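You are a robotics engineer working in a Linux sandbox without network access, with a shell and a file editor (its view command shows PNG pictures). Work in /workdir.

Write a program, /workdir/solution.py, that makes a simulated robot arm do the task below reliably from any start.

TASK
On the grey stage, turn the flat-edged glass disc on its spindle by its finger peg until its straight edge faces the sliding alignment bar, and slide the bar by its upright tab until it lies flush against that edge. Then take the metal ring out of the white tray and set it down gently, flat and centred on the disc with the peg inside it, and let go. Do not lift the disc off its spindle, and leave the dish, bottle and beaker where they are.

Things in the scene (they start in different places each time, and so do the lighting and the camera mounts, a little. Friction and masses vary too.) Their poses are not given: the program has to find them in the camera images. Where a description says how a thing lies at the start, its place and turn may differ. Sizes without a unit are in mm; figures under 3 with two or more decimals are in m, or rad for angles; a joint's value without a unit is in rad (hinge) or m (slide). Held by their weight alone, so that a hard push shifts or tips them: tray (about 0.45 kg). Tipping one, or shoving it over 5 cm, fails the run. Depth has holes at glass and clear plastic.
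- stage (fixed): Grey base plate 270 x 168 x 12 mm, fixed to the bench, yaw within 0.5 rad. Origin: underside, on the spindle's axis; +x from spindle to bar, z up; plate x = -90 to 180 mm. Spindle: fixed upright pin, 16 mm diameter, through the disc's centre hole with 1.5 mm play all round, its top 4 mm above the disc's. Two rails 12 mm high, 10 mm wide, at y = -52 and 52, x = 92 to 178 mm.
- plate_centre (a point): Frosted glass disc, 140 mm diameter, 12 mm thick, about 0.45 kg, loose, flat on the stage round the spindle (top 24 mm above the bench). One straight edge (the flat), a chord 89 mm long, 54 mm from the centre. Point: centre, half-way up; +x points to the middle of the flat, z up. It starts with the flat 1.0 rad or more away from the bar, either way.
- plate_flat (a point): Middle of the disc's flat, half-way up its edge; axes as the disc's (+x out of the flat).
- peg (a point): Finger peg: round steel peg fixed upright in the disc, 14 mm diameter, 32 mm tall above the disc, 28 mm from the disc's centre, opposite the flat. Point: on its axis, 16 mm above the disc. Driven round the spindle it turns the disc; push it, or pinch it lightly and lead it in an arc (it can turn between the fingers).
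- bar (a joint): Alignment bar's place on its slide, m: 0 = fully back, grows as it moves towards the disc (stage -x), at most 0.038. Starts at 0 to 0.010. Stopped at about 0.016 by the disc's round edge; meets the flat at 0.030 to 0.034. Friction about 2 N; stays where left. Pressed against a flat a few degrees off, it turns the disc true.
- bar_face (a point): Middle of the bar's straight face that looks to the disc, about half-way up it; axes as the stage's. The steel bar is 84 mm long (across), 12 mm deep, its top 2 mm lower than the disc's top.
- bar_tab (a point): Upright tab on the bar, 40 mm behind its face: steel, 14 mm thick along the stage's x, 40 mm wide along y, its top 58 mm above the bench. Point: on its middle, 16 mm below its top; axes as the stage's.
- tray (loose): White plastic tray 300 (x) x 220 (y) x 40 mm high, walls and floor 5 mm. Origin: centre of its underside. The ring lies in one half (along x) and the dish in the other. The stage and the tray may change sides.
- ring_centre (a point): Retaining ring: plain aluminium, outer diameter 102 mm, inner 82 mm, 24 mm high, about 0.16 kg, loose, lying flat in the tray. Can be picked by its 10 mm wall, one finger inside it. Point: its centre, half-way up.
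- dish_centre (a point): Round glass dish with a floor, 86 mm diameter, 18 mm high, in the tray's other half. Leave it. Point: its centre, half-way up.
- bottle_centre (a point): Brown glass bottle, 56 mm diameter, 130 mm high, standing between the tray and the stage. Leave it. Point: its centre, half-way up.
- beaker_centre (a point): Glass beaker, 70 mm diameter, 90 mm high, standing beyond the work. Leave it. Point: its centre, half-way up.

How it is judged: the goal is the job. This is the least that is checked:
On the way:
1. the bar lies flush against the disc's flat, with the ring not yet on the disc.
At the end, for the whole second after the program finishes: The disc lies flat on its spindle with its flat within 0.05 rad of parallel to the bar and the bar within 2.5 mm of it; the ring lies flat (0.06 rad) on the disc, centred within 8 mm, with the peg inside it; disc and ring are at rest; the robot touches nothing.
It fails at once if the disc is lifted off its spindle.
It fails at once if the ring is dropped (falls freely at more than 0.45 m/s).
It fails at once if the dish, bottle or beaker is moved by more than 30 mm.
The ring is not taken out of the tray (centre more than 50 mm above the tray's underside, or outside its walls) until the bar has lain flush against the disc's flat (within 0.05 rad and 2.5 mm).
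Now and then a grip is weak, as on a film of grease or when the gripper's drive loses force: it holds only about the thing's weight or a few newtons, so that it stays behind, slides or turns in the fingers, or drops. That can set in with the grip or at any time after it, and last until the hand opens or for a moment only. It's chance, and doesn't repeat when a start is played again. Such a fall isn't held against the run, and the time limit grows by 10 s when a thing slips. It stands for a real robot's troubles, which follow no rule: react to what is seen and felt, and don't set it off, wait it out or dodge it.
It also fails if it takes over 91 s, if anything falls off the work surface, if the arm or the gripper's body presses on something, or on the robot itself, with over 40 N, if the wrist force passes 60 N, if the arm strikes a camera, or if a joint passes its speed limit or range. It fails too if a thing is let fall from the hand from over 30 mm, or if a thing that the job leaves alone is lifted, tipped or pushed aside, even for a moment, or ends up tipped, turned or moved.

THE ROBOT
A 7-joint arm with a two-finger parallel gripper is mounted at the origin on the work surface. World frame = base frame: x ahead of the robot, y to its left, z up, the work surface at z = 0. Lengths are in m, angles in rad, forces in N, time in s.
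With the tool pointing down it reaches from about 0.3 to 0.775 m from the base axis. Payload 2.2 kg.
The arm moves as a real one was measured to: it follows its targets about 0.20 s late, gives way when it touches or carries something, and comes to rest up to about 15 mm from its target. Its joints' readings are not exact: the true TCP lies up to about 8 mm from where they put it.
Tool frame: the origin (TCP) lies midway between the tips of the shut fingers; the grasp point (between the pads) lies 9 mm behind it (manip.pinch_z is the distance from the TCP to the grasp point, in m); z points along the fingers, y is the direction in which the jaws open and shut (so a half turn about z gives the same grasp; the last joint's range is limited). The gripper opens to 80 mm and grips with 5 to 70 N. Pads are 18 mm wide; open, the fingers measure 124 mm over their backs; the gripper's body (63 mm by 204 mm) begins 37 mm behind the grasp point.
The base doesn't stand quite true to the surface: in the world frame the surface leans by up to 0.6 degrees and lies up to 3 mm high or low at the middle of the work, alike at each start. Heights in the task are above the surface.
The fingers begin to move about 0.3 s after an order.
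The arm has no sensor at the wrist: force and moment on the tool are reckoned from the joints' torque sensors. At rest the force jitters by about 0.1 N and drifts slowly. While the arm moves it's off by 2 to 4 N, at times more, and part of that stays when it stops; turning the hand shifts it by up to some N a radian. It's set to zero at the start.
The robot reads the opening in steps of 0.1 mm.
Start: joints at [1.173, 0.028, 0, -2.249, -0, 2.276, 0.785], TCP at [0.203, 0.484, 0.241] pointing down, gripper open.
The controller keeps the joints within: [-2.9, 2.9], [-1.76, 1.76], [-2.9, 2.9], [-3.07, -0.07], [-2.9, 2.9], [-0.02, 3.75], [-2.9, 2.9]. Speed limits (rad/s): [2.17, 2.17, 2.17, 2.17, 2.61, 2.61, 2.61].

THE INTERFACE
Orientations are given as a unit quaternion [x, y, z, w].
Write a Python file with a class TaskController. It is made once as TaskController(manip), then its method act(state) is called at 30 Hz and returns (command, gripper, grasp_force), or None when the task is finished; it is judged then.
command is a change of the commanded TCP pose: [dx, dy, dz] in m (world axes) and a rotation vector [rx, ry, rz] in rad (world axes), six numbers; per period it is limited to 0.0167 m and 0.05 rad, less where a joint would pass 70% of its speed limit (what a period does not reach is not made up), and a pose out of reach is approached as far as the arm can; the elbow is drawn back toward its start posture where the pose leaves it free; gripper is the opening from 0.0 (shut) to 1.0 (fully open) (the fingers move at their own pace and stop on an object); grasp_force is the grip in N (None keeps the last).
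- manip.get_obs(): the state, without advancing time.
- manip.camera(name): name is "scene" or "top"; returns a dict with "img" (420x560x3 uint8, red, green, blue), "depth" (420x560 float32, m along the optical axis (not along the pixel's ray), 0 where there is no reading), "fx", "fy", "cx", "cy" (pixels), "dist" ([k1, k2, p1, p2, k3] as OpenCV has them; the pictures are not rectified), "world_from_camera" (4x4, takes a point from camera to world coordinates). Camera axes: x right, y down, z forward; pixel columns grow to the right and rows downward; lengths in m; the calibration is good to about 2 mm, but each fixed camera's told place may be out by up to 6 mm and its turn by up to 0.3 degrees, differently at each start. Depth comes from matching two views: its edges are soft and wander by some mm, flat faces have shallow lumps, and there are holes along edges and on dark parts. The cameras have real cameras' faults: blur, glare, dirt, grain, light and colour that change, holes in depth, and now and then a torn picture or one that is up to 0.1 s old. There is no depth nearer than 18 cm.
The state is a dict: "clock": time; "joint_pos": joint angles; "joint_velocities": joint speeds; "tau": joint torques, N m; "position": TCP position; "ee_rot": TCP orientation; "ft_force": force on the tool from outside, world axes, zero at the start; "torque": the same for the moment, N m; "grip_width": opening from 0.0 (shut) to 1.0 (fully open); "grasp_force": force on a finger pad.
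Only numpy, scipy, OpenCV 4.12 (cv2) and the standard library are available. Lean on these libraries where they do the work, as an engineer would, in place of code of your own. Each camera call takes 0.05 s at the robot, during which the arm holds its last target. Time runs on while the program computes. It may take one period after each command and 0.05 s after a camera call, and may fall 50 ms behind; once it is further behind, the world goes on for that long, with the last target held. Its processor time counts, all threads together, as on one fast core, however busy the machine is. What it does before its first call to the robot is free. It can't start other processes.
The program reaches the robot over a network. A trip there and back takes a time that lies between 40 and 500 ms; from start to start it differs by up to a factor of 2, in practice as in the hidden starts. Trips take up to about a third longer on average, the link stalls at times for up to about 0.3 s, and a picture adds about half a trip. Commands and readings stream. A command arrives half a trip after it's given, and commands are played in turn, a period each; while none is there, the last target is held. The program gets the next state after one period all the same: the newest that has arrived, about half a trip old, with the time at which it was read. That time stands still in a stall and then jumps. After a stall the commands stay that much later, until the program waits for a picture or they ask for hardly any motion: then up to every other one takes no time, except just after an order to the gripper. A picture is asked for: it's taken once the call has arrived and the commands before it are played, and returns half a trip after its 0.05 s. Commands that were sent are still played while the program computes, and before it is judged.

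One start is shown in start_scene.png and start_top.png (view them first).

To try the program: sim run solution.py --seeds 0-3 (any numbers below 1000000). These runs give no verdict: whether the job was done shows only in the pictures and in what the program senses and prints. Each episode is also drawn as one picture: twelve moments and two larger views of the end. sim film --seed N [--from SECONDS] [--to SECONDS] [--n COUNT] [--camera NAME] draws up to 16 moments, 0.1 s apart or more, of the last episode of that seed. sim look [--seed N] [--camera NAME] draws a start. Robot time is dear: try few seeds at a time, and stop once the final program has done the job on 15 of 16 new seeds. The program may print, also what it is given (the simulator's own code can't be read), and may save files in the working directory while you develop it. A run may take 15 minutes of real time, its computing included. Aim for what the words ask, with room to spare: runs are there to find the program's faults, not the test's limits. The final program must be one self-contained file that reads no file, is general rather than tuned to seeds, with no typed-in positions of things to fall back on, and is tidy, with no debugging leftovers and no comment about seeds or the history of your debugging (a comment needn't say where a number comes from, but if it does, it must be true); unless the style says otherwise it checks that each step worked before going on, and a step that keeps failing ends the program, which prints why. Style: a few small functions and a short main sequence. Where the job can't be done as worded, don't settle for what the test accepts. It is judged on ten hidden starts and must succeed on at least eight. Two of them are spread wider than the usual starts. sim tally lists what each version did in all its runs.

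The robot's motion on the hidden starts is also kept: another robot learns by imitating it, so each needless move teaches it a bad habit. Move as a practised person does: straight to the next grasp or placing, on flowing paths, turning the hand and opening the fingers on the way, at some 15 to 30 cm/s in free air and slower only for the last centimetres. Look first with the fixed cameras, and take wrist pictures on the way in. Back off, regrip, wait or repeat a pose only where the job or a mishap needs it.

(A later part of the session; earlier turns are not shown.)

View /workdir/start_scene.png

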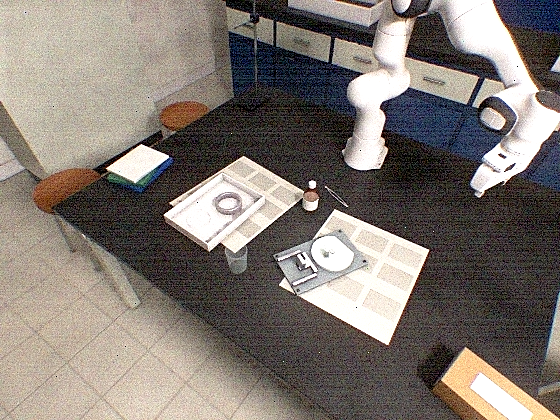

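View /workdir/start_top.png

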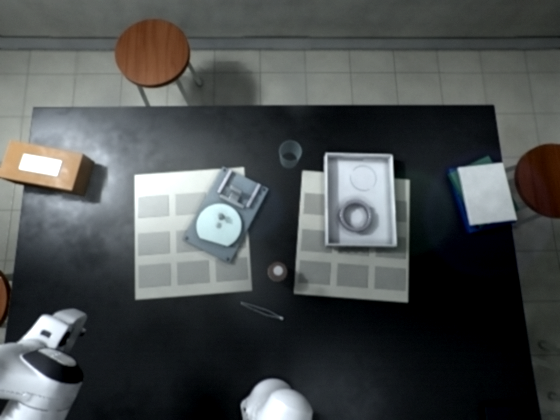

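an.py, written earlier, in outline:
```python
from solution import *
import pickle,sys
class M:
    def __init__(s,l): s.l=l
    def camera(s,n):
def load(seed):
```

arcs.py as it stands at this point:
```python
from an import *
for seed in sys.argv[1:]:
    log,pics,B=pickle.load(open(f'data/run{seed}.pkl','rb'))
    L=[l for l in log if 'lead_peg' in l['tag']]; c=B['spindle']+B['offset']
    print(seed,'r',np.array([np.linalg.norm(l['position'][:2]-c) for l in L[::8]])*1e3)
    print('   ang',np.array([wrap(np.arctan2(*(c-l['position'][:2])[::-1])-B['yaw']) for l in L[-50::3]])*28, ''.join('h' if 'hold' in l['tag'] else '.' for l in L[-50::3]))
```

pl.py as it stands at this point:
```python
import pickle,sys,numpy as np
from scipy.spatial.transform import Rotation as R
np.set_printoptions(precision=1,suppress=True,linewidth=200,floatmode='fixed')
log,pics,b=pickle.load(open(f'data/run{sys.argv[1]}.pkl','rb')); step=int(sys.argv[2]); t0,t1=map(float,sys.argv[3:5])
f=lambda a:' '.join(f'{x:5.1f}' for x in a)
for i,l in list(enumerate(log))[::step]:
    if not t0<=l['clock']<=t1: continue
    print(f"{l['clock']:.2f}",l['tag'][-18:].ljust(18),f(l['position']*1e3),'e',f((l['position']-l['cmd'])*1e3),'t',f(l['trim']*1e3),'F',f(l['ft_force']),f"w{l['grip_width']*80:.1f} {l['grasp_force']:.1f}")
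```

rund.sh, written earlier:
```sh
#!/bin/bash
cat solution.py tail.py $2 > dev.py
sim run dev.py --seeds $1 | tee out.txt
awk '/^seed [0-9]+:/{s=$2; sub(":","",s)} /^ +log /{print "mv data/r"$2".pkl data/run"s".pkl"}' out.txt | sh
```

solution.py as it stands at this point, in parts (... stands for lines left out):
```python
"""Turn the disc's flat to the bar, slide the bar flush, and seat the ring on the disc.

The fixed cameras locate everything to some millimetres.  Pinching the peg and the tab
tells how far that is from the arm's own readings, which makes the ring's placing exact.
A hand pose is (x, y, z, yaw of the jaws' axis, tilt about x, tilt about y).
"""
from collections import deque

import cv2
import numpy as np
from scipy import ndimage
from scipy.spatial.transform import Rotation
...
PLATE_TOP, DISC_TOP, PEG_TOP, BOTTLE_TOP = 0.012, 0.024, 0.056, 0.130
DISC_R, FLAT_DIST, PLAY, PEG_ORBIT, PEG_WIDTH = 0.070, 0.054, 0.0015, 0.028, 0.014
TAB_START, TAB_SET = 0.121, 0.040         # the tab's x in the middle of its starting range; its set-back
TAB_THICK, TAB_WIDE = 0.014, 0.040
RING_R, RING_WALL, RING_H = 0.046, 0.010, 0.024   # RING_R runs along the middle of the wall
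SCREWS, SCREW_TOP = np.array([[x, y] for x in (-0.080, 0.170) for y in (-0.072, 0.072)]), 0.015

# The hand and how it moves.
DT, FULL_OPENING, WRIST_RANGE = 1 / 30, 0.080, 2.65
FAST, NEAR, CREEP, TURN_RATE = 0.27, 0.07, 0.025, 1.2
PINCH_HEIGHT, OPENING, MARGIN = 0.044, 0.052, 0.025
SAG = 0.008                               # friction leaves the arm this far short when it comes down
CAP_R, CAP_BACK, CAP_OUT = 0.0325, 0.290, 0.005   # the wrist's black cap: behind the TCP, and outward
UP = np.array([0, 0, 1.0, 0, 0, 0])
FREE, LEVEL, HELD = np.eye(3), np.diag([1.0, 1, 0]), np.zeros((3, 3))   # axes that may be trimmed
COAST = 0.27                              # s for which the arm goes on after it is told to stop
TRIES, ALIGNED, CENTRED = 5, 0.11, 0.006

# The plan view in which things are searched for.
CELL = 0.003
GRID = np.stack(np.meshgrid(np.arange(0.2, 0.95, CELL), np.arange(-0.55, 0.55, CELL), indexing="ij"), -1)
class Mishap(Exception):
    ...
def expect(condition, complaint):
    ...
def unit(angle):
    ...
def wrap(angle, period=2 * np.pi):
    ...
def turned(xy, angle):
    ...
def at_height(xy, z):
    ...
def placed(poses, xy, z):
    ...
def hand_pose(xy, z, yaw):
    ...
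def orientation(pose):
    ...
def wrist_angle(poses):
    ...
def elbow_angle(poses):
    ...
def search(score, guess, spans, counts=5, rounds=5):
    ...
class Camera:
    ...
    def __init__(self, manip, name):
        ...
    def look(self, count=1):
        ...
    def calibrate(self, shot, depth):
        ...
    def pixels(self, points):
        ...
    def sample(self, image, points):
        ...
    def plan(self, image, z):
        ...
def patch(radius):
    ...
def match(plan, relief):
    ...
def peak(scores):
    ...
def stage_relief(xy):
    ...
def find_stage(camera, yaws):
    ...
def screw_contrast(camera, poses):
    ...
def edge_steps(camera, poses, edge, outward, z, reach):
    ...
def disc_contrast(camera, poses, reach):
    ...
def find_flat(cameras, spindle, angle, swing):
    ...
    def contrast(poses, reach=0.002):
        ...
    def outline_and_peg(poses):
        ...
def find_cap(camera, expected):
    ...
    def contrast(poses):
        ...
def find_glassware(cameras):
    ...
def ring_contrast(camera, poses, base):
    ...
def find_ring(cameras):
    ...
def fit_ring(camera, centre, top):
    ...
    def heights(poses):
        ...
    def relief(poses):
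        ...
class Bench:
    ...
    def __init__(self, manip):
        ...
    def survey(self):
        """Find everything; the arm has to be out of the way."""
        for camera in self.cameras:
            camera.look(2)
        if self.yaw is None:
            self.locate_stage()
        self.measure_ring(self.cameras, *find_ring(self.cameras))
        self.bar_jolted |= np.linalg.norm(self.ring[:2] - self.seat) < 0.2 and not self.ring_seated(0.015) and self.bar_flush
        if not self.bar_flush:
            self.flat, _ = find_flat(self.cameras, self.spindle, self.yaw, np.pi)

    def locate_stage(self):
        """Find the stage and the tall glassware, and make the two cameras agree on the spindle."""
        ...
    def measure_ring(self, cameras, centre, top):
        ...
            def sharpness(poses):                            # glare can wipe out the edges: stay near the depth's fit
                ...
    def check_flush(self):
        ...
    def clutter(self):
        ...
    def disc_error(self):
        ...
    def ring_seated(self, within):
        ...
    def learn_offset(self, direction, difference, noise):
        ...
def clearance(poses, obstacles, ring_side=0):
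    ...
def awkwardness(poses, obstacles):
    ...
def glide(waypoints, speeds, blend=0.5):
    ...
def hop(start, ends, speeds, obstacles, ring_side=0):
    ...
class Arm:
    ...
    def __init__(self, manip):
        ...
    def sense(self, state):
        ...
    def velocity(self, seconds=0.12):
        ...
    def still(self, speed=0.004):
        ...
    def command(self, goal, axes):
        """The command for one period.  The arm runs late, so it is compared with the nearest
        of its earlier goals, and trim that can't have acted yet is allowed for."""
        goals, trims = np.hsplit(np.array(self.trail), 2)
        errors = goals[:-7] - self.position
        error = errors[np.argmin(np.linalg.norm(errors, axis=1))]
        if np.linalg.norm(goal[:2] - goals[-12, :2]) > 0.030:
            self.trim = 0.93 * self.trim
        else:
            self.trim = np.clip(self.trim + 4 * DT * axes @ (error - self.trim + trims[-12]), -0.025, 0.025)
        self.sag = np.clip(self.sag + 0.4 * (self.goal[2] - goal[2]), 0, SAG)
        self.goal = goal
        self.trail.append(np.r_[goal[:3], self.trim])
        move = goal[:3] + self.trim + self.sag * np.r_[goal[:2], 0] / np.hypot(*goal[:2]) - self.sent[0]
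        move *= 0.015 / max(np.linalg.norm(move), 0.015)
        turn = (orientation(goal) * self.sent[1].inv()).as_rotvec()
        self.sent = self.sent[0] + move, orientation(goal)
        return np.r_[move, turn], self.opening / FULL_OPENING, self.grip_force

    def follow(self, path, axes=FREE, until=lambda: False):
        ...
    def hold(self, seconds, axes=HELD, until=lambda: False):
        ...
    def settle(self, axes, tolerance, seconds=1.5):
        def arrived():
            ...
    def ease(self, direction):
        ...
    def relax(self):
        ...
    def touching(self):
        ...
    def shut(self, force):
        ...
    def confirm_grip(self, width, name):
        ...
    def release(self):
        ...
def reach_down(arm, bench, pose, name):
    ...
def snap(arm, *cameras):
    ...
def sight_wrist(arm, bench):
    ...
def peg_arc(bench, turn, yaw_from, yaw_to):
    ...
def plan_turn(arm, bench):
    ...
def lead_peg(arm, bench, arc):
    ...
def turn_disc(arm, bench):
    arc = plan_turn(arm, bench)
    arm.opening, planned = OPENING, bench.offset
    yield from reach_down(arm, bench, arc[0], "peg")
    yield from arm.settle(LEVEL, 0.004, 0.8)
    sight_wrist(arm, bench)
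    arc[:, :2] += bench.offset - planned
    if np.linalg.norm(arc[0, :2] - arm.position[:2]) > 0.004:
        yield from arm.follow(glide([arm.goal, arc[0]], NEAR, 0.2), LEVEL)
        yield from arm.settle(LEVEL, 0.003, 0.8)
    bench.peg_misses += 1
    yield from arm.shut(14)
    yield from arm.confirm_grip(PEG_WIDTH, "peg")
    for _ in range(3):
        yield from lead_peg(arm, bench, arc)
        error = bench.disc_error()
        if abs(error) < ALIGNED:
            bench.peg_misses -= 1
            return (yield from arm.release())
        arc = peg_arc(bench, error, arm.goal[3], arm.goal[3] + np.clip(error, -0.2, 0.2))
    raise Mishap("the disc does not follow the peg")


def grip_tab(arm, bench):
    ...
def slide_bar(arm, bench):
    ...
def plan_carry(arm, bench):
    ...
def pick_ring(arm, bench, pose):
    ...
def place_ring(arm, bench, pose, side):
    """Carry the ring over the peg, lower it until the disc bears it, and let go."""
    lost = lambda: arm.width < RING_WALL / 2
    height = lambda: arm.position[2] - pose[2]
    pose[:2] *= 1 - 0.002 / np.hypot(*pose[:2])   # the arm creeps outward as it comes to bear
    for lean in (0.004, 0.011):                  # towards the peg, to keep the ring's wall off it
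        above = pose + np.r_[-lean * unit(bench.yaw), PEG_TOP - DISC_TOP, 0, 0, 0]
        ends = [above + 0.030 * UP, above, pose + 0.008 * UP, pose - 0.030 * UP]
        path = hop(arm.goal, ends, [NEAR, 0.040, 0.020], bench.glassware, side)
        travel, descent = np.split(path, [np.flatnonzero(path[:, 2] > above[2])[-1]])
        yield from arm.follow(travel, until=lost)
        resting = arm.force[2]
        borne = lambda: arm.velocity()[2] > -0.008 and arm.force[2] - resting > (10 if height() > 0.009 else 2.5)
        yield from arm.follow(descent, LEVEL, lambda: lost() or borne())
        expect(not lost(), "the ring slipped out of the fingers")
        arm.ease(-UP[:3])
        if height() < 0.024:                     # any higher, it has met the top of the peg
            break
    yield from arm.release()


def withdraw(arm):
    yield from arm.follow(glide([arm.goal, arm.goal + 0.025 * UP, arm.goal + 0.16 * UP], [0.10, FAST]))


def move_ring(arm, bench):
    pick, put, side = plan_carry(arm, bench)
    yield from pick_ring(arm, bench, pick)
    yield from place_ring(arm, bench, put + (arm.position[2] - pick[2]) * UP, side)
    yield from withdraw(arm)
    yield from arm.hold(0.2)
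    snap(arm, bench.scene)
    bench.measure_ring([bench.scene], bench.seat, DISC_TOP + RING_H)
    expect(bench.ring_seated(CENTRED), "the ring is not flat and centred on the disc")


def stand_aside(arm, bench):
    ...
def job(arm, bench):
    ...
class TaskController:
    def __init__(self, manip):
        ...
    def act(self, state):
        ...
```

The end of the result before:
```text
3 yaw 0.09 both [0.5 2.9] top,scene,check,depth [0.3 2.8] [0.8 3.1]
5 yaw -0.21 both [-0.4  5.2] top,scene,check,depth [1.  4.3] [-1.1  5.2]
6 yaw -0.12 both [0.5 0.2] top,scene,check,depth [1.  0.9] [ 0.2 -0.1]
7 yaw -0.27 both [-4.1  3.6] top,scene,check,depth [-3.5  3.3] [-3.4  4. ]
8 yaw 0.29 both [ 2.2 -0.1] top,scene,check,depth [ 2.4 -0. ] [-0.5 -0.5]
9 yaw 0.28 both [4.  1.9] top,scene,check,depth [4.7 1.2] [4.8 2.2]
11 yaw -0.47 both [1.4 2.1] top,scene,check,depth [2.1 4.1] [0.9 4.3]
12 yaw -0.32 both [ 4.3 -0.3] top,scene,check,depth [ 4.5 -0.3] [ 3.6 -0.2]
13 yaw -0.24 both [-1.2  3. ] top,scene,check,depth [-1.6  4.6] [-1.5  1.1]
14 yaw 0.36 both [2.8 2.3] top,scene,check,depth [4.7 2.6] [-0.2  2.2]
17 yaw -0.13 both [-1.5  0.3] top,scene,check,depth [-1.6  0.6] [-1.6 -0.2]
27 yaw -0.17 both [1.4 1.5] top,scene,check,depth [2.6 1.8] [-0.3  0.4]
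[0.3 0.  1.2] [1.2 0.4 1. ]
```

```bash
cd /workdir && python3 - <<'E'
from an import *
for seed in (5,8,9,11,12,13,14):
    log,pics,B,b=load(seed); S=lambda v:turned(v,-b.yaw)*1e3; b.bar_flush=True
    print(seed,[(p[0],p[1],round(p[2]['clock'],1)) for p in pics][4:][-12:-4])
    P=pics[-6]; see(b.scene,[P]); b.measure_ring([b.scene],b.seat,DISC_TOP+RING_H); print('   ',S(b.ring[:2]-b.seat),S(fit_ring(b.scene,b.seat,.048)[:2]-b.seat),b.ring[2]*1e3,b.ring_slope, S(B['ring'][:2]-b.seat))
    for P in pics[4:-6]:
        if P[1]=='scene':
            see(b.scene,[P]); b.measure_ring([b.scene],b.seat,DISC_TOP+RING_H); print('      t%.1f'%P[2]['clock'],S(b.ring[:2]-b.seat),S(fit_ring(b.scene,b.seat,.048)[:2]-b.seat),round(b.ring[2]*1e3),b.ring_slope, P[2]['position'][2])
E
```

```text
5 [('', 'scene', 29.2), ('', 'top', 31.0), ('', 'top', 31.2), ('', 'scene', 31.3), ('', 'scene', 31.4), ('', 'scene', 40.7), ('', 'scene', 40.8), ('', 'top', 41.0)]
    [-1.6  5.3] [-3.   5.5] 24.768949892785816 [ 0. -0.] [-1.3  5.1]
      t9.7 [-9.   3.9] [-9.   3.9] 26 [-0.7  0.1] 0.04268587184849573
      t21.3 [ 10.  -12.9] [ 10.  -12.9] 8 [-0.  0.] 0.012215334542094319
      t29.2 [-1.1  5.1] [-1.1  5.1] 29 [-0.1  0.1] 0.18828704452968759
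      t31.3 [-1.3  6. ] [-2.7  4.3] 26 [ 0. -0.] 0.21540222089839578
      t31.4 [-0.8  6.1] [-0.6  5. ] 25 [-0. -0.] 0.2153954933965312
      t40.7 [-1.3  5.1] [-2.1  3.6] 26 [-0. -0.] 0.19215489457874757
8 [('', 'top', 6.0), ('', 'scene', 9.3), ('', 'top', 21.1), ('', 'scene', 21.2), ('', 'scene', 29.1), ('', 'scene', 29.2), ('', 'top', 29.4)]
    [1.4 0.9] [-0.1  1.3] 21.999942131340504 [ 0. -0.] [ 3.1 -0.3]
      t9.3 [  7.8 -15.1] [  7.8 -15.1] 8 [-0.2  0. ] 0.038489503245568116
      t21.2 [ 5.9 -5.6] [ 5.9 -5.6] 6 [-0.  0.] 0.013534224652446851
      t29.1 [ 3.1 -0.3] [ 4.1 -3. ] 22 [-0.  0.] 0.18965234991206523
9 [('', 'scene', 28.7), ('', 'top', 33.0), ('', 'top', 33.1), ('', 'scene', 33.2), ('', 'scene', 33.4), ('', 'scene', 45.2), ('', 'scene', 45.4), ('', 'top', 45.5)]
    [4.2 2.4] [3.7 3.1] 24.266180574893944 [0. 0.] [3.9 3.1]
      t10.5 [ 5.3 11.2] [ 5.3 11.2] 8 [-0. -0.] 0.21760810241587114
      t10.6 [-0.   5.5] [-0.   5.5] 5 [-0. -0.] 0.21771858317439985
      t16.5 [14.1  3.8] [14.1  3.8] 29 [-0.8 -0.4] 0.042812737274099594
      t17.6 [ 2.4 -3.3] [ 2.4 -3.3] 34 [-0.9 -0.5] 0.04283253909379762
      t28.7 [-2.1  1.6] [-2.1  1.6] 6 [-0. -0.] 0.009744823190462869
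      t33.2 [ 2.4 -3.3] [ 2.4 -3.3] 7 [-0.  0.] 0.21758931886068542
      t33.4 [ 1.1 14. ] [ 1.1 14. ] 7 [-0.  0.] 0.2174734755861409
      t45.2 [3.9 3.1] [3.7 4.7] 23 [-0. -0.] 0.1867210802114799
11 [('', 'scene', 29.3), ('', 'scene', 42.3), ('', 'top', 43.9), ('', 'top', 44.1), ('', 'scene', 44.3), ('', 'scene', 44.5), ('', 'scene', 44.7), ('', 'top', 45.0)]
    [0.9 6.4] [0.5 6.7] 23.928996685478424 [0. 0.] [1.5 4.1]
      t11.1 [ 6.1 10.7] [ 6.1 10.7] 33 [-0.8  0.4] 0.03943451039400972
      t23.3 [5.1 4.8] [5.1 4.8] 7 [0. 0.] 0.01390465831209693
      t29.1 [14.2  0.2] [14.2  0.2] 7 [-0.  0.] 0.21758282003066304
      t29.3 [12.4  1.5] [12.4  1.5] 8 [-0.  0.] 0.21764413694646356
      t42.3 [1.1 6. ] [1.4 6. ] 24 [0. 0.] 0.18416652325052457
      t44.3 [1.  4.8] [-0.2  4.9] 23 [0. 0.] 0.21494249667739312
      t44.5 [0.6 6.4] [0.4 6.4] 23 [ 0. -0.] 0.214939567074777
12 [('', 'scene', 25.7), ('', 'scene', 37.8), ('', 'top', 40.5), ('', 'top', 40.7), ('', 'scene', 40.9), ('', 'scene', 41.0), ('', 'scene', 41.3), ('', 'top', 41.4)]
    [ 3.5 -0.4] [ 2.7 -2.5] 26.99182968255545 [-0. -0.] [ 4.5 -0.4]
      t8.3 [  7. -10.] [  7. -10.] 21 [-0.6  0.1] 0.040588728556268404
      t18.7 [11.  -8.4] [11.  -8.4] 9 [-0.  0.] 0.009513820095176461
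      t25.5 [10.1 -9. ] [10.1 -9. ] 8 [-0.  0.] 0.21773211091421055
      t25.7 [10.  -9.3] [10.  -9.3] 8 [-0.  0.] 0.2177236703427733
      t37.8 [ 5.2 -0.6] [ 5.2 -0.6] 59 [-1. -1.] 0.18952320050328805
      t40.9 [ 3.7 -0.1] [ 3.4 -1.5] 26 [-0. -0.] 0.2184571457468904
      t41.0 [ 3.7 -0.2] [ 3.1 -1.3] 26 [-0. -0.] 0.21841352902514968
13 [('', 'scene', 20.2), ('', 'top', 27.4), ('', 'top', 27.6), ('', 'scene', 27.8), ('', 'scene', 28.1), ('', 'scene', 36.9), ('', 'scene', 43.5), ('', 'top', 43.7)]
    [1.2 3.1] [-0.7  1.9] 26.57898219799001 [-0. -0.] [-0.9  1.4]
      t7.5 [ 9.6 -7.7] [ 9.6 -7.7] 11 [-0.2  0.1] 0.04412940105441931
      t20.2 [  0.6 -13. ] [  0.6 -13. ] 7 [-0.  0.] 0.011058900811711918
      t27.8 [-5.1 14.7] [-5.1 14.7] 20 [ 0. -0.] 0.21579544320947017
      t28.1 [-2.7 15.3] [-2.7 15.3] 21 [0. 0.] 0.21579780510039012
      t36.9 [-0.9  1.4] [ 1.3 -1. ] 25 [-0. -0.] 0.18618249886575147
14 [('', 'top', 4.1), ('', 'scene', 8.9), ('', 'scene', 10.3), ('', 'top', 22.1), ('', 'scene', 22.3), ('', 'scene', 29.2), ('', 'scene', 29.3), ('', 'top', 29.5)]
    [-0.1  2.8] [-1.   0.9] 26.19177050557401 [-0.  0.] [-0.1  2.5]
      t8.9 [-12.    0.8] [-12.    0.8] 24 [-0.6 -0.1] 0.043009322434746484
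      t10.3 [-7.   0.5] [-7.   0.5] 25 [-0.6 -0.3] 0.04298645861893686
      t22.3 [-5.2 -1.8] [-5.2 -1.8] 7 [0. 0.] 0.011253863275178033
      t29.2 [-0.1  2.5] [-0.5  2.1] 26 [0. 0.] 0.1871708484421973
```

```bash
cd /workdir && python3 an.py 5 8 9 11 12 13 14 17 27 3 6 7
```

```text
5 sp [450.3 276.6] ring [-0.4  5.2] z 25 track [1.8 2.1] jaw [5.4 8.4] w 9.1 dz 3.2 zgrip 12.5
8 sp [ 475.9 -135.2] ring [ 2.2 -0.1] z 23 track [ 2.9 -1. ] jaw [ 7.6 -6.4] w 8.8 dz 1.3 zgrip 13.7
9 sp [431.3 144.8] ring [4.  1.9] z 24 track [ 3.6 -0.5] jaw [ 2.7 -9.6] w 8.8 dz 1.2 zgrip 10.9
11 sp [ 392.9 -248.8] ring [1.4 2.1] z 24 track [2.9 0.2] jaw [ 7.6 -6.4] w 10.1 dz -5.0 zgrip 14.7
12 sp [576.   83.7] ring [ 4.3 -0.3] z 25 track [5.3 0.3] jaw [7.6 6.4] w 10.1 dz 4.6 zgrip 9.7
13 sp [389.3 292.9] ring [-1.2  3. ] z 25 track [1.9 2.1] jaw [-0.3 10. ] w 9.4 dz 1.4 zgrip 11.1
14 sp [488.2 278.6] ring [2.8 2.3] z 25 track [ 2.9 -0.3] jaw [ 5.4 -8.4] w 10.4 dz 2.7 zgrip 11.4
17 sp [ 555.6 -219. ] ring [-1.5  0.3] z 25 track [2.5 0.1] jaw [2.7 9.6] w 10.1 dz -2.0 zgrip 13.9
27 sp [484.6 125.6] ring [1.4 1.5] z 24 track [3.3 0.9] jaw [-0.3 10. ] w 10.2 dz 3.2 zgrip 9.5
3 sp [528.1 156.4] ring [0.5 2.9] z 24 track [ 2.7 -0.1] jaw [-7.7 -6.4] w 9.5 dz 3.4 zgrip 10.6
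6 sp [ 508.8 -106.3] ring [0.5 0.2] z 24 track [2.1 0.3] jaw [-2.7 -9.6] w 9.5 dz -3.8 zgrip 15.2
7 sp [433.  197.2] ring [-4.1  3.6] z 24 track [0.8 0.7] jaw [2.7 9.6] w 9.9 dz 0.8 zgrip 11.4
```

```bash
cd /workdir && python3 - <<'E'
s=open('solution.py').read()
def rep(a,b):
    global s
    assert s.count(a)==1,a
    s=s.replace(a,b)
rep('''The fixed cameras locate everything to some millimetres.  Pinching the peg and the tab
tells how far that is from the arm's own readings, which makes the ring's placing exact.
A hand pose is (x, y, z, yaw of the jaws' axis, tilt about x, tilt about y).
''','''The fixed cameras locate everything to some millimetres.  A sight of the wrist and the grips
on peg and tab tell how far the arm's own readings are from that, in time for placing the ring.
A hand pose is (x, y, z, yaw of the jaws' axis, tilt about x, tilt about y).  The steps are
generators that yield one command per period; `job`, at the end, is the main sequence.
''')
rep('''SAG = 0.008                               # friction leaves the arm this far short when it comes down
''','''SAG = 0.008                               # friction leaves the arm this far short when it comes down
SPREAD = 0.004                            # the arm creeps this far outward as the ring comes to bear
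''')
rep('''    pose[:2] *= 1 - 0.002 / np.hypot(*pose[:2])   # the arm creeps outward as it comes to bear
''','''    pose[:2] *= 1 - SPREAD / np.hypot(*pose[:2])
''')
rep('''        self.sag = np.clip(self.sag + 0.4 * (self.goal[2] - goal[2]), 0, SAG)
''','''        inward = max(np.hypot(*self.goal[:2]) - np.hypot(*goal[:2]), 0)      # friction then acts the other way
        self.sag = np.clip(self.sag + 0.4 * (self.goal[2] - goal[2]) - 0.5 * inward * (goal[2] == self.goal[2]), 0, SAG)
''')
rep('arm.shut(14)','arm.shut(18)')
rep('''        self.bar_jolted |= np.linalg.norm(self.ring[:2] - self.seat) < 0.2 and not self.ring_seated(0.015) and self.bar_flush
        if not self.bar_flush:
            self.flat, _ = find_flat(self.cameras, self.spindle, self.yaw, np.pi)
''','''        if not self.bar_flush:
            self.flat, _ = find_flat(self.cameras, self.spindle, self.yaw, np.pi)
        elif np.linalg.norm(self.ring[:2] - self.seat) < 0.2 and not self.ring_seated(0.015):
            self.bar_jolted = True                           # the ring may have fallen on it
''')
rep('''def withdraw(arm):
    yield from arm.follow(glide([arm.goal, arm.goal + 0.025 * UP, arm.goal + 0.16 * UP], [0.10, FAST]))
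''','''def withdraw(arm, bench):
    """Lift the hand off the work and draw it out of the scene camera's line of sight."""
    sight = bench.seat - bench.scene.eye[:2]
    away = np.r_[0.06 * sight / np.linalg.norm(sight), 0.16, 0, 0, 0]
    path = arm.goal + np.array([0 * UP, 0.025 * UP, 0.12 * UP, away])
    yield from arm.follow(glide(path, [0.10, FAST, FAST]))
''')
s=s.replace('withdraw(arm)\n','withdraw(arm, bench)\n')
open('solution.py','w').write(s)
E
grep -n "sag" solution.py
```

```text
331:        expect(np.all(np.ptp(poses, axis=0) < [0.03, 0.03, 0.04]), "the cameras disagree about the stage")
436:        self.trim, self.sag, self.opening, self.grip_force = np.zeros(3), 0.0, FULL_OPENING, 10.0
466:        self.sag = np.clip(self.sag + 0.4 * (self.goal[2] - goal[2]) - 0.5 * inward * (goal[2] == self.goal[2]), 0, SAG)
469:        move = goal[:3] + self.trim + self.sag * np.r_[goal[:2], 0] / np.hypot(*goal[:2]) - self.sent[0]
499:        self.goal, self.trim, self.sag = np.r_[self.position, self.goal[3:]], np.zeros(3), 0.0
```

```bash
cd /workdir && python3 - <<'E'
s=open('solution.py').read()
s=s.replace(" - 0.5 * inward * (goal[2] == self.goal[2]), 0, SAG)"," - 0.5 * inward, 0, SAG)")
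open('solution.py','w').write(s)
E
awk 'length>120{print FILENAME": "FNR}' solution.py; ./rund.sh 9,100-102 && python3 arcs.py 9 100 101 102; rm -f a.png; python3 an.py 9 100 101 102
```

```text
seed 9: ran (36.11 s, 0.47 s of it while the program computed)
  peaks (forces smoothed over 0.04 s; joint_speed as a share of its limit): {'wrist_N': 10.01, 'joint_speed': 0.44}
  printed:
      learn [1. 0.] 2.1 -> [2. 0.] derr -1.024
      learn [0. 1.] 0.8 -> [2.  0.8] derr -1.024
      learn [ 0.65 -0.76] 2.2 -> [2.5 0.2] derr -0.052
      learn [0.96 0.27] 0.7 -> [ 1.2 -0.4] derr -0.052
    At 16.1 s: a finger came down on the ring.
    Done: the bar is flush and the ring is seated.
    end 31.8 offset [ 1.2 -0.4] derr -0.052 ring [-1.7 -0.1] 0.024
    log 3151131
seed 100: ran (34.03 s, 0.42 s of it while the program computed)
  peaks (forces smoothed over 0.04 s; joint_speed as a share of its limit): {'wrist_N': 11.93, 'joint_speed': 0.45}
  printed:
      learn [1. 0.] 9.3 -> [8.8 0. ] derr 2.592
      learn [0. 1.] 2.7 -> [8.8 2.6] derr 2.592
      learn [0.45 0.89] 7.4 -> [9.  3.1] derr 0.062
      learn [ 0.9  -0.44] 5.4 -> [8.1 3.6] derr 0.062
    Done: the bar is flush and the ring is seated.
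    end 29.8 offset [8.1 3.6] derr 0.062 ring [0.1 4.8] 0.024
    log 3318905
seed 101: ran (32.49 s, 0.34 s of it while the program computed)
  peaks (forces smoothed over 0.04 s; joint_speed as a share of its limit): {'wrist_N': 11.59, 'joint_speed': 0.45}
  printed:
      learn [1. 0.] 5.1 -> [4.8 0. ] derr -2.998
      learn [0. 1.] 3.4 -> [4.8 3.2] derr -2.998
      learn [-0.09  1.  ] 2.7 -> [4.8 3.2] derr 0.072
      learn [1.   0.09] 3.6 -> [3.6 3. ] derr 0.072
    Done: the bar is flush and the ring is seated.
    end 27.9 offset [3.6 3. ] derr 0.072 ring [-1.2  0.9] 0.026
    log 3199232
seed 102: ran (35.38 s, 0.47 s of it while the program computed)
  peaks (forces smoothed over 0.04 s; joint_speed as a share of its limit): {'wrist_N': 13.54, 'joint_speed': 0.44}
  printed:
      learn [1. 0.] 3.4 -> [3.2 0. ] derr 1.953
      learn [0. 1.] -1.9 -> [ 3.2 -1.8] derr 1.953
      learn [0.48 0.88] -3.8 -> [ 2.3 -3.4] derr 0.281
      learn [0.29 0.96] -4.2 -> [ 2.2 -3.9] derr 0.078
      learn [ 0.98 -0.2 ] 2.8 -> [ 2.1 -3.9] derr 0.078
    Done: the bar is flush and the ring is seated.
    end 30.5 offset [ 2.1 -3.9] derr 0.078 ring [1.7 2.4] 0.02
    log 3145200
seed 9 drawn, picture: /workdir/pics/film_78_9.png
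seed 100 drawn, picture: /workdir/pics/film_78_100.png
seed 101 drawn, picture: /workdir/pics/film_78_101.png
seed 102 drawn, picture: /workdir/pics/film_78_102.png
4 run
9 r [26.2 26.2 25.7 24.8 24.9 25.3]
   ang [29.2 29.4 29.6 29.7 29.7 29.6 28.4 24.9 21.2 17.2 13.7 10.7  7.   3.8  1.5  1.6] ............hhhh
100 r [29.2 29.3 29.7 30.5 29.2 28.2 27.9 27.7 27.8 28.  28.4]
   ang [-51.9 -48.9 -45.4 -42.  -38.6 -35.3 -32.1 -28.6 -25.5 -21.7 -18.3 -15.1 -11.4  -8.3  -4.4  -1.2  -1. ] ..............hhh
101 r [26.5 26.8 26.9 26.6 26.2 26.8 26.9 26.9 27.  26.2 25.2 25.2 25.1 25.4]
   ang [-51.7 -48.7 -45.5 -42.8 -39.7 -36.3 -33.2 -29.4 -26.4 -22.3 -18.8 -15.2 -11.6  -8.6  -5.   -2.   -1.9] ..............hhh
102 r [30.4 30.5 30.5 31.1 30.7 30.1 29.8 29.9 30.1 30.2 30.4 30.4 30.1 30.2]
   ang [-17.1 -13.7  -9.9  -7.7  -6.6  -6.1  -5.8  -6.6  -6.6  -6.6  -6.6  -6.5  -6.1  -5.2  -3.   -1.5  -1.2] ..hhhhh.......hhh
9 sp [431.3 144.7] ring [-2.5 -0.2] z 23 track [ 2.8 -0.1] jaw [  0.3 -10. ] w 10.4 dz 0.2 zgrip 11.2
100 sp [ 526.6 -276.3] ring [-0.   5.1] z 24 track [2.2 0.2] jaw [ 7.6 -6.4] w 8.8 dz -2.1 zgrip 13.0
101 sp [501.7 235.9] ring [-1.3  0.6] z 25 track [2.9 0.5] jaw [  0.3 -10. ] w 9.2 dz 1.1 zgrip 13.3
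102 sp [ 424.6 -127.3] ring [ 0.4 -0.5] z 22 track [2.2 0. ] jaw [ 0.3 10. ] w 8.8 dz -6.1 zgrip 15.3
```

```bash
cd /workdir && python3 pl.py 9 1 14.6 16.3; python3 - <<'E'
import pickle,numpy as np
from solution import *
for s in (9,100,101,102,11,12,13,14,8,5):
    log,pics,B=pickle.load(open(f'data/run{s}.pkl','rb'))
    for i in range(1,len(log)):
        if log[i]['tag'].startswith('move_ring/pick_ring/shut') and not log[i-1]['tag'].startswith('move_ring/pick_ring/shut'): print(s,'touch z',round(log[i]['position'][2]*1e3,1))
E
```

View /workdir/a.png

```bash
cd /workdir && sim film --seed 9 --from 14.8 --to 16.4 --n 6
```

```text
14.60 ove_ring/pick_ring 536.0  -1.2 113.6 e  -0.3 101.6  -6.4 t   0.2  -0.3   0.0 F   0.0   2.8  -1.2 w52.0 0.0
14.64 ove_ring/pick_ring 535.9 -12.3 113.6 e  -1.0  99.4  -6.4 t   0.1  -0.2   0.0 F  -0.3   1.6  -1.2 w52.0 0.0
14.67 ove_ring/pick_ring 535.7 -19.0 113.7 e  -1.6 101.7  -6.3 t   0.1  -0.2   0.0 F  -0.1   1.7  -1.7 w52.0 0.0
14.69 ove_ring/pick_ring 535.4 -25.7 113.7 e  -2.4 104.0  -6.3 t   0.1  -0.2   0.0 F   0.0   1.9  -0.2 w52.0 0.0
14.73 ove_ring/pick_ring 534.8 -36.8 113.7 e  -3.5 101.9  -6.3 t   0.1  -0.2   0.0 F  -1.5   2.7  -0.5 w52.0 0.0
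14.78 ove_ring/pick_ring 534.1 -47.8 113.9 e  -4.7  99.9  -6.1 t   0.1  -0.2   0.0 F  -1.3   3.1  -1.4 w52.0 0.0
14.81 ove_ring/pick_ring 533.6 -56.6 114.1 e  -5.7 100.0  -5.9 t   0.1  -0.2   0.0 F  -2.2   3.7  -1.8 w52.0 0.0
14.83 ove_ring/pick_ring 533.3 -63.3 114.5 e  -6.6 102.4  -5.5 t   0.1  -0.2   0.0 F  -1.9   3.2  -1.2 w52.0 0.0
14.87 ove_ring/pick_ring 533.0 -72.1 115.1 e  -7.4 102.6  -4.9 t   0.1  -0.1   0.0 F  -1.4   4.3  -1.2 w52.0 0.0
14.89 ove_ring/pick_ring 532.8 -78.7 115.7 e  -8.0 104.9  -4.3 t   0.1  -0.1   0.0 F  -1.5   4.6  -1.4 w52.0 0.0
14.93 ove_ring/pick_ring 532.7 -89.7 116.8 e  -8.7 102.8  -3.1 t   0.1  -0.1   0.0 F  -0.1   2.9  -1.3 w52.0 0.0
14.97 ove_ring/pick_ring 532.5 -100.6 118.0 e  -9.4 100.4  -1.7 t   0.1  -0.1   0.0 F  -0.9   3.4  -0.9 w52.0 0.0
15.01 ove_ring/pick_ring 532.4 -109.4 118.9 e  -9.9  99.8  -0.3 t   0.1  -0.1   0.0 F  -1.2   3.9  -0.6 w52.0 0.0
15.04 ove_ring/pick_ring 532.4 -118.2 119.8 e -10.4  98.6   1.3 t   0.1  -0.1   0.0 F  -1.6   3.7  -1.1 w52.0 0.0
15.07 ove_ring/pick_ring 532.4 -126.9 120.5 e -10.7  96.5   3.4 t   0.1  -0.1   0.0 F  -1.4   4.8  -1.9 w52.0 0.0
15.09 ove_ring/pick_ring 532.4 -131.3 120.9 e -11.0  97.7   5.6 t   0.1  -0.1   0.0 F  -1.3   5.4  -1.9 w52.0 0.0
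15.13 ove_ring/pick_ring 532.5 -142.2 121.6 e -11.1  91.4   8.9 t   0.0  -0.1   0.0 F  -0.4   4.9  -0.3 w52.0 0.0
15.17 ove_ring/pick_ring 532.7 -150.9 122.1 e -11.2  86.1  12.4 t   0.0  -0.1   0.0 F   1.1   3.1  -1.1 w52.0 0.0
15.20 ove_ring/pick_ring 532.8 -159.6 122.4 e -11.2  79.7  16.4 t   0.0  -0.1   0.0 F  -1.3   3.5   0.5 w52.0 0.0
15.23 ove_ring/pick_ring 533.0 -168.3 122.7 e -11.0  72.6  20.8 t   0.0  -0.1   0.0 F  -1.3   3.4  -0.6 w52.0 0.0
15.27 ove_ring/pick_ring 533.3 -177.0 122.8 e -10.8  64.7  25.5 t   0.0  -0.1   0.0 F  -0.4   3.0  -2.0 w52.0 0.0
15.29 ove_ring/pick_ring 533.5 -183.4 122.9 e -10.7  58.7  30.3 t   0.0  -0.1   0.0 F  -1.2   3.3  -2.9 w52.0 0.0
15.34 ove_ring/pick_ring 534.0 -196.1 122.7 e -10.2  46.1  35.1 t   0.0  -0.1   0.0 F  -1.8   3.2  -2.8 w52.0 0.0
15.36 ove_ring/pick_ring 534.2 -200.2 122.6 e -10.0  42.0  39.8 t   0.0  -0.0   0.0 F  -0.8   3.7  -2.2 w52.0 0.0
15.41 ove_ring/pick_ring 534.8 -212.0 121.8 e  -9.4  30.2  43.8 t   0.0  -0.0   0.0 F  -2.0   2.9  -1.4 w52.0 0.0
15.43 ove_ring/pick_ring 535.1 -217.5 121.2 e  -9.0  24.7  47.6 t   1.0   0.1  -0.4 F  -1.7   3.6  -0.9 w52.0 0.0
15.47 ove_ring/pick_ring 535.7 -224.3 120.0 e  -8.5  17.9  50.7 t   1.9   0.2  -0.7 F  -1.7   1.8  -1.4 w52.0 0.0
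15.51 ove_ring/pick_ring 536.6 -231.8 117.8 e  -7.6  10.5  52.5 t   2.6   0.5  -0.9 F  -1.7   1.1   0.0 w52.0 0.0
15.54 ove_ring/pick_ring 537.3 -236.7 115.5 e  -6.8   5.5  53.7 t   3.1   0.8  -1.2 F  -1.2   1.2  -0.3 w52.0 0.0
15.57 ove_ring/pick_ring 537.8 -239.8 113.3 e  -6.3   2.4  54.9 t   3.5   1.1  -1.5 F  -0.6   1.5  -0.2 w52.0 0.0
15.61 ove_ring/pick_ring 538.5 -243.6 109.0 e  -5.7  -1.3  53.5 t   3.8   1.5  -1.7 F  -0.8   1.5  -0.4 w52.0 0.0
15.64 ove_ring/pick_ring 538.8 -245.3 104.9 e  -5.4  -3.1  52.2 t   4.0   1.9  -1.9 F  -0.3   1.3   0.4 w52.0 0.0
15.66 ove_ring/pick_ring 538.9 -245.9 102.7 e  -5.3  -3.6  52.6 t   4.1   2.3  -1.8 F   0.2   2.2  -0.4 w52.0 0.0
15.71 ove_ring/pick_ring 539.4 -246.4  95.7 e  -4.8  -4.1  48.0 t   4.2   2.6  -1.3 F  -0.4   1.6  -0.6 w52.0 0.0
15.74 ove_ring/pick_ring 539.9 -246.1  90.7 e  -4.2  -3.8  45.4 t   4.2   2.8  -0.9 F  -0.2   2.8  -0.3 w52.0 0.0
15.77 ove_ring/pick_ring 540.4 -245.6  87.0 e  -3.7  -3.4  43.9 t   4.2   2.9  -0.7 F  -1.1   3.1  -0.0 w52.0 0.0
15.81 ove_ring/pick_ring 541.4 -244.6  80.6 e  -2.7  -2.3  39.9 t   4.0   2.8  -0.3 F  -0.5   3.4  -0.3 w52.0 0.0
15.84 ove_ring/pick_ring 542.3 -243.6  75.6 e  -1.9  -1.3  37.3 t   3.8   2.6  -0.6 F  -0.3   3.6  -0.2 w52.0 0.0
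15.88 ove_ring/pick_ring 543.1 -242.6  70.8 e  -1.1  -0.3  34.7 t   3.7   2.3  -0.8 F  -0.2   4.1  -0.6 w52.0 0.0
15.90 ove_ring/pick_ring 543.6 -241.9  67.3 e  -0.5   0.3  33.6 t   3.6   2.0  -1.1 F   0.0   3.0  -1.4 w52.0 0.0
15.93 ove_ring/pick_ring 544.3 -241.1  62.9 e   0.2   1.2  31.4 t   3.5   1.7  -1.2 F  -0.7   3.2  -1.8 w52.0 0.0
15.97 ove_ring/pick_ring 544.9 -240.4  58.8 e   0.7   1.8  29.5 t   3.4   1.4  -1.3 F  -0.7   3.9  -0.9 w52.0 0.0
16.00 ove_ring/pick_ring 545.4 -239.9  55.0 e   1.2   2.4  27.9 t   3.3   1.1  -1.3 F  -1.1   3.4  -0.3 w52.0 0.0
16.04 ove_ring/pick_ring 545.9 -239.4  50.9 e   1.8   2.9  25.7 t   3.2   0.8  -1.5 F  -2.1   2.3  -1.0 w52.0 0.0
16.07 ove_ring/pick_ring 546.3 -239.1  48.1 e   2.1   3.1  24.6 t   3.0   0.6  -1.6 F  -2.6   2.1  -0.8 w52.0 0.0
16.11 ove_ring/pick_ring 546.5 -239.0  45.6 e   2.4   3.3  23.7 t   2.9   0.4  -1.6 F  -2.0   2.7  -1.2 w52.0 0.0
16.14 stand_aside        546.8 -239.0  43.4 e   0.0   0.0   0.0 t   0.0   0.0   0.0 F  -4.1   2.1   4.0 w52.0 2.4
16.18 stand_aside        547.2 -239.6  41.9 e   0.4  -0.6  -1.4 t   0.0   0.0   0.0 F  -3.4   1.8   1.5 w52.0 1.1
16.20 stand_aside        547.3 -240.2  40.9 e   0.5  -1.2  -2.4 t   0.0   0.0   0.0 F  -2.6   2.6   0.1 w52.0 0.2
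16.23 stand_aside        547.4 -240.8  39.4 e   0.6  -1.8  -4.1 t   0.0   0.0   0.0 F  -2.5   3.3  -0.4 w52.0 0.0
16.27 stand_aside        547.3 -241.3  37.2 e   0.5  -2.3  -6.6 t   0.0   0.0   0.0 F  -2.8   3.3  -0.0 w52.0 0.0
16.30 stand_aside        547.2 -241.5  35.7 e   0.4  -2.4  -8.7 t   0.0   0.0   0.0 F  -3.0   3.2  -0.6 w52.0 0.0
9 touch z 9.8
100 touch z 11.9
101 touch z 11.7
102 touch z 13.0
11 touch z 13.3
11 touch z 6.2
12 touch z 8.6
12 touch z 6.2
13 touch z 10.3
13 touch z 30.3
14 touch z 10.9
8 touch z 12.9
5 touch z 11.6
5 touch z 30.4
```

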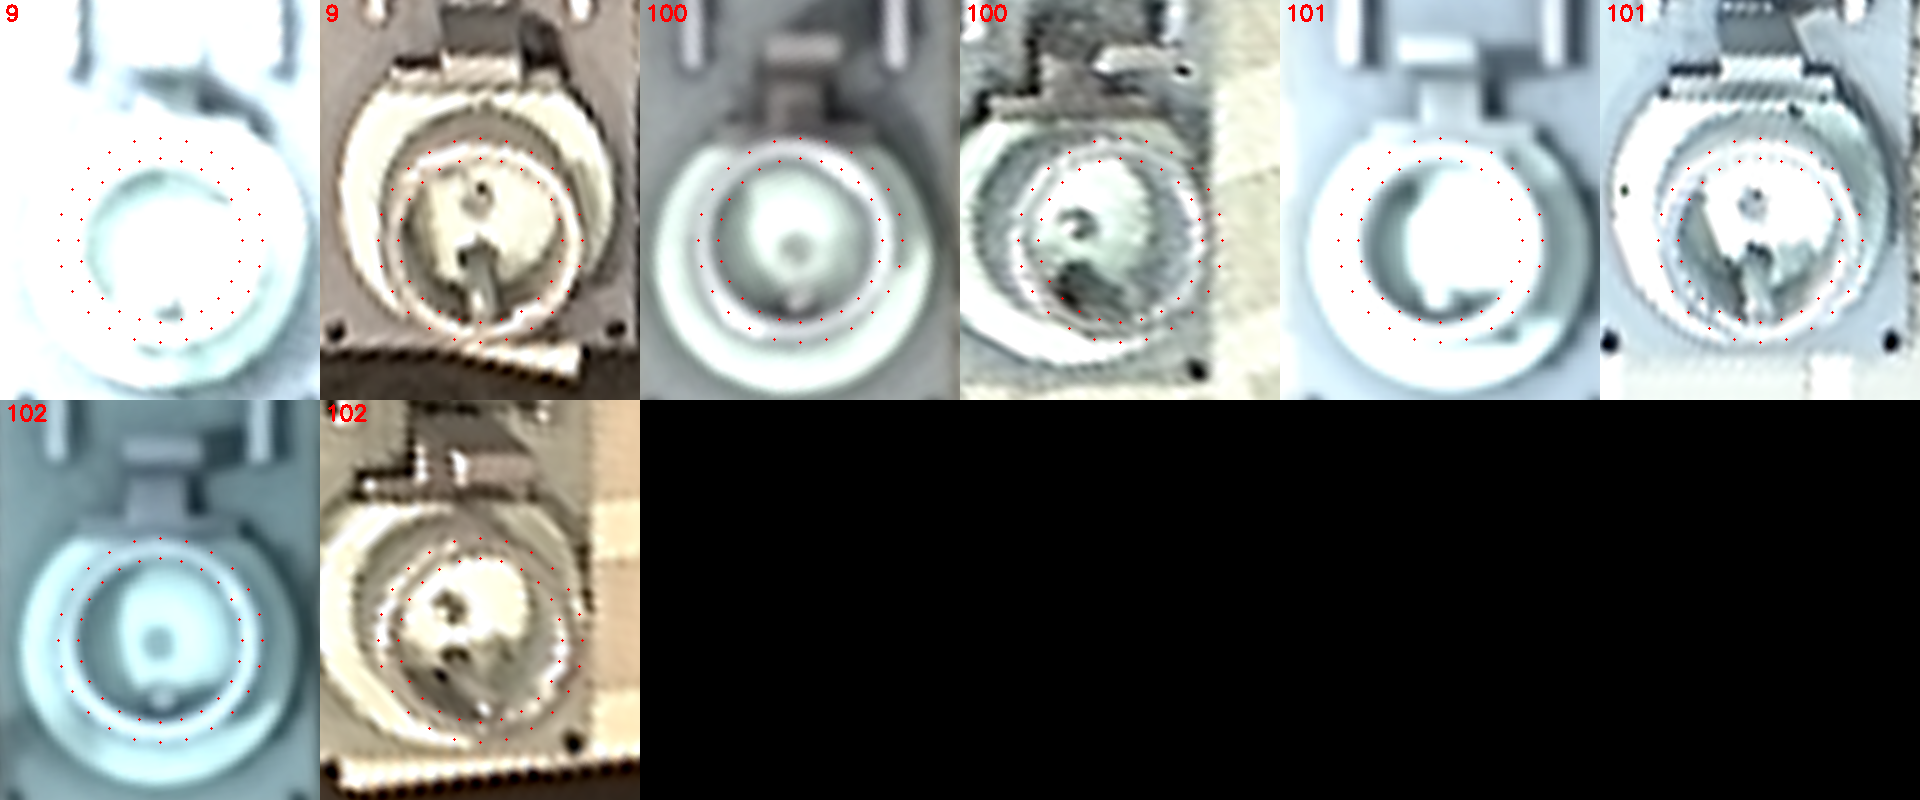

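```text
picture: /workdir/pics/part_2_9.png
```

View /workdir/pics/part_2_9.png

```bash
cd /workdir && cat > t11.py <<'E'
from an import *
rows=[]
for seed in sys.argv[1:]:
    log,pics,B,b=load(seed)
    L=[l for l in log if l['tag']=='move_ring/pick_ring']
    k=[i for i in range(1,len(L)) if L[i]['clock']-L[i-1]['clock']>.5]; l=L[k[0]-1] if k else L[-1]
    pose=np.r_[l['cmd'][:2],b.ring[2],l['yaw'],0,0]; cl=b.clutter()
    print(seed,'ring',b.ring*1e3,'pose',pose[:3]*1e3,'yaw %.2f'%pose[3],'clear %.1f'%(clearance(pose,cl)*1e3),'off',B['offset']*1e3)
    xy=b.ring[:2]-np.stack(np.meshgrid(np.arange(-200,200)*.001,np.arange(-200,200)*.001,indexing='ij'),-1)
    o=cv2.remap(pics[0][3]['img'],b.top.pixels(at_height(xy,.035)).astype(np.float32),None,cv2.INTER_CUBIC)
    px=lambda p:tuple(np.round(200+(b.ring[:2]-p)[::-1]*1e3).astype(int))
    for p in cl: cv2.circle(o,px(p[:2]),1,(255,0,0) if p[2]>.04 else (0,0,255),-1)
    for s in(-1,1):
        q=[px(pose[:2]-B['offset']+turned(np.array([s*a,c]),pose[3])) for a,c in((.026,-.01),(.046,-.01),(.046,.01),(.026,.01))]
        cv2.polylines(o,[np.array(q)],True,(0,200,0),1)
    rows.append(o)
rows+=[rows[0]*0]*(-len(rows)%4)
cv2.imwrite('b.png',np.vstack([np.hstack(rows[k:k+4]) for k in range(0,len(rows),4)])[...,::-1])
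E
rm -f b.png; python3 t11.py 9 100 101 102 11 12 13 14
```

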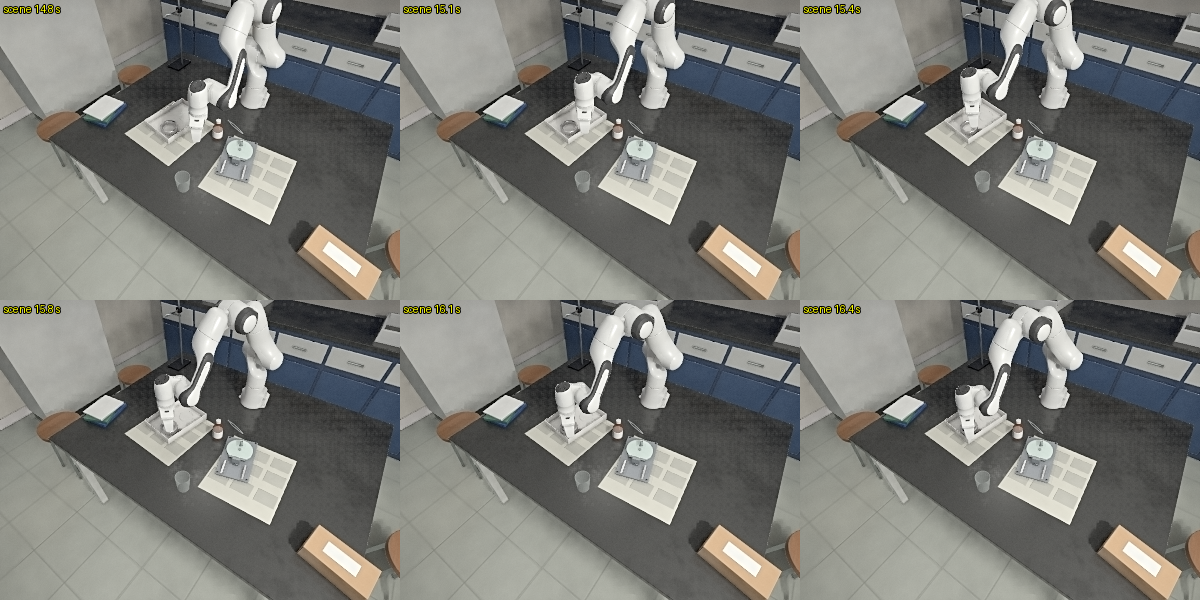

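```text
9 ring [ 510.4 -274.3    5.9] pose [ 544.2 -242.3    5.9] yaw 0.79 clear 2.0 off [ 1.2 -0.4]
100 ring [455.  204.4   5.6] pose [486.  168.1   5.6] yaw -1.05 clear 17.9 off [8.1 3.6]
101 ring [ 650.5 -256.5    4.8] pose [ 631.2 -213.6    4.8] yaw -1.05 clear 16.7 off [3.6 3. ]
102 ring [506.2 279.6   5.6] pose [485.3 235.9   5.6] yaw 1.05 clear 14.7 off [ 2.1 -3.9]
11 ring [521.5 235.6   6.1] pose [486.4 247.8   6.1] yaw -0.26 clear 11.9 off [9.3 0.3]
12 ring [ 377.3 -271.3    4.1] pose [ 413.9 -305.2    4.1] yaw -0.79 clear 11.4 off [ 4.1 -1.4]
13 ring [ 452.1 -145.1    3.7] pose [ 487.4 -110.4    3.7] yaw 0.79 clear 15.8 off [2.4 0.5]
14 ring [ 519.1 -176.1    5.2] pose [ 558.7 -210.3    5.2] yaw -0.79 clear 10.4 off [ 7.1 -1.7]
```

View /workdir/b.png

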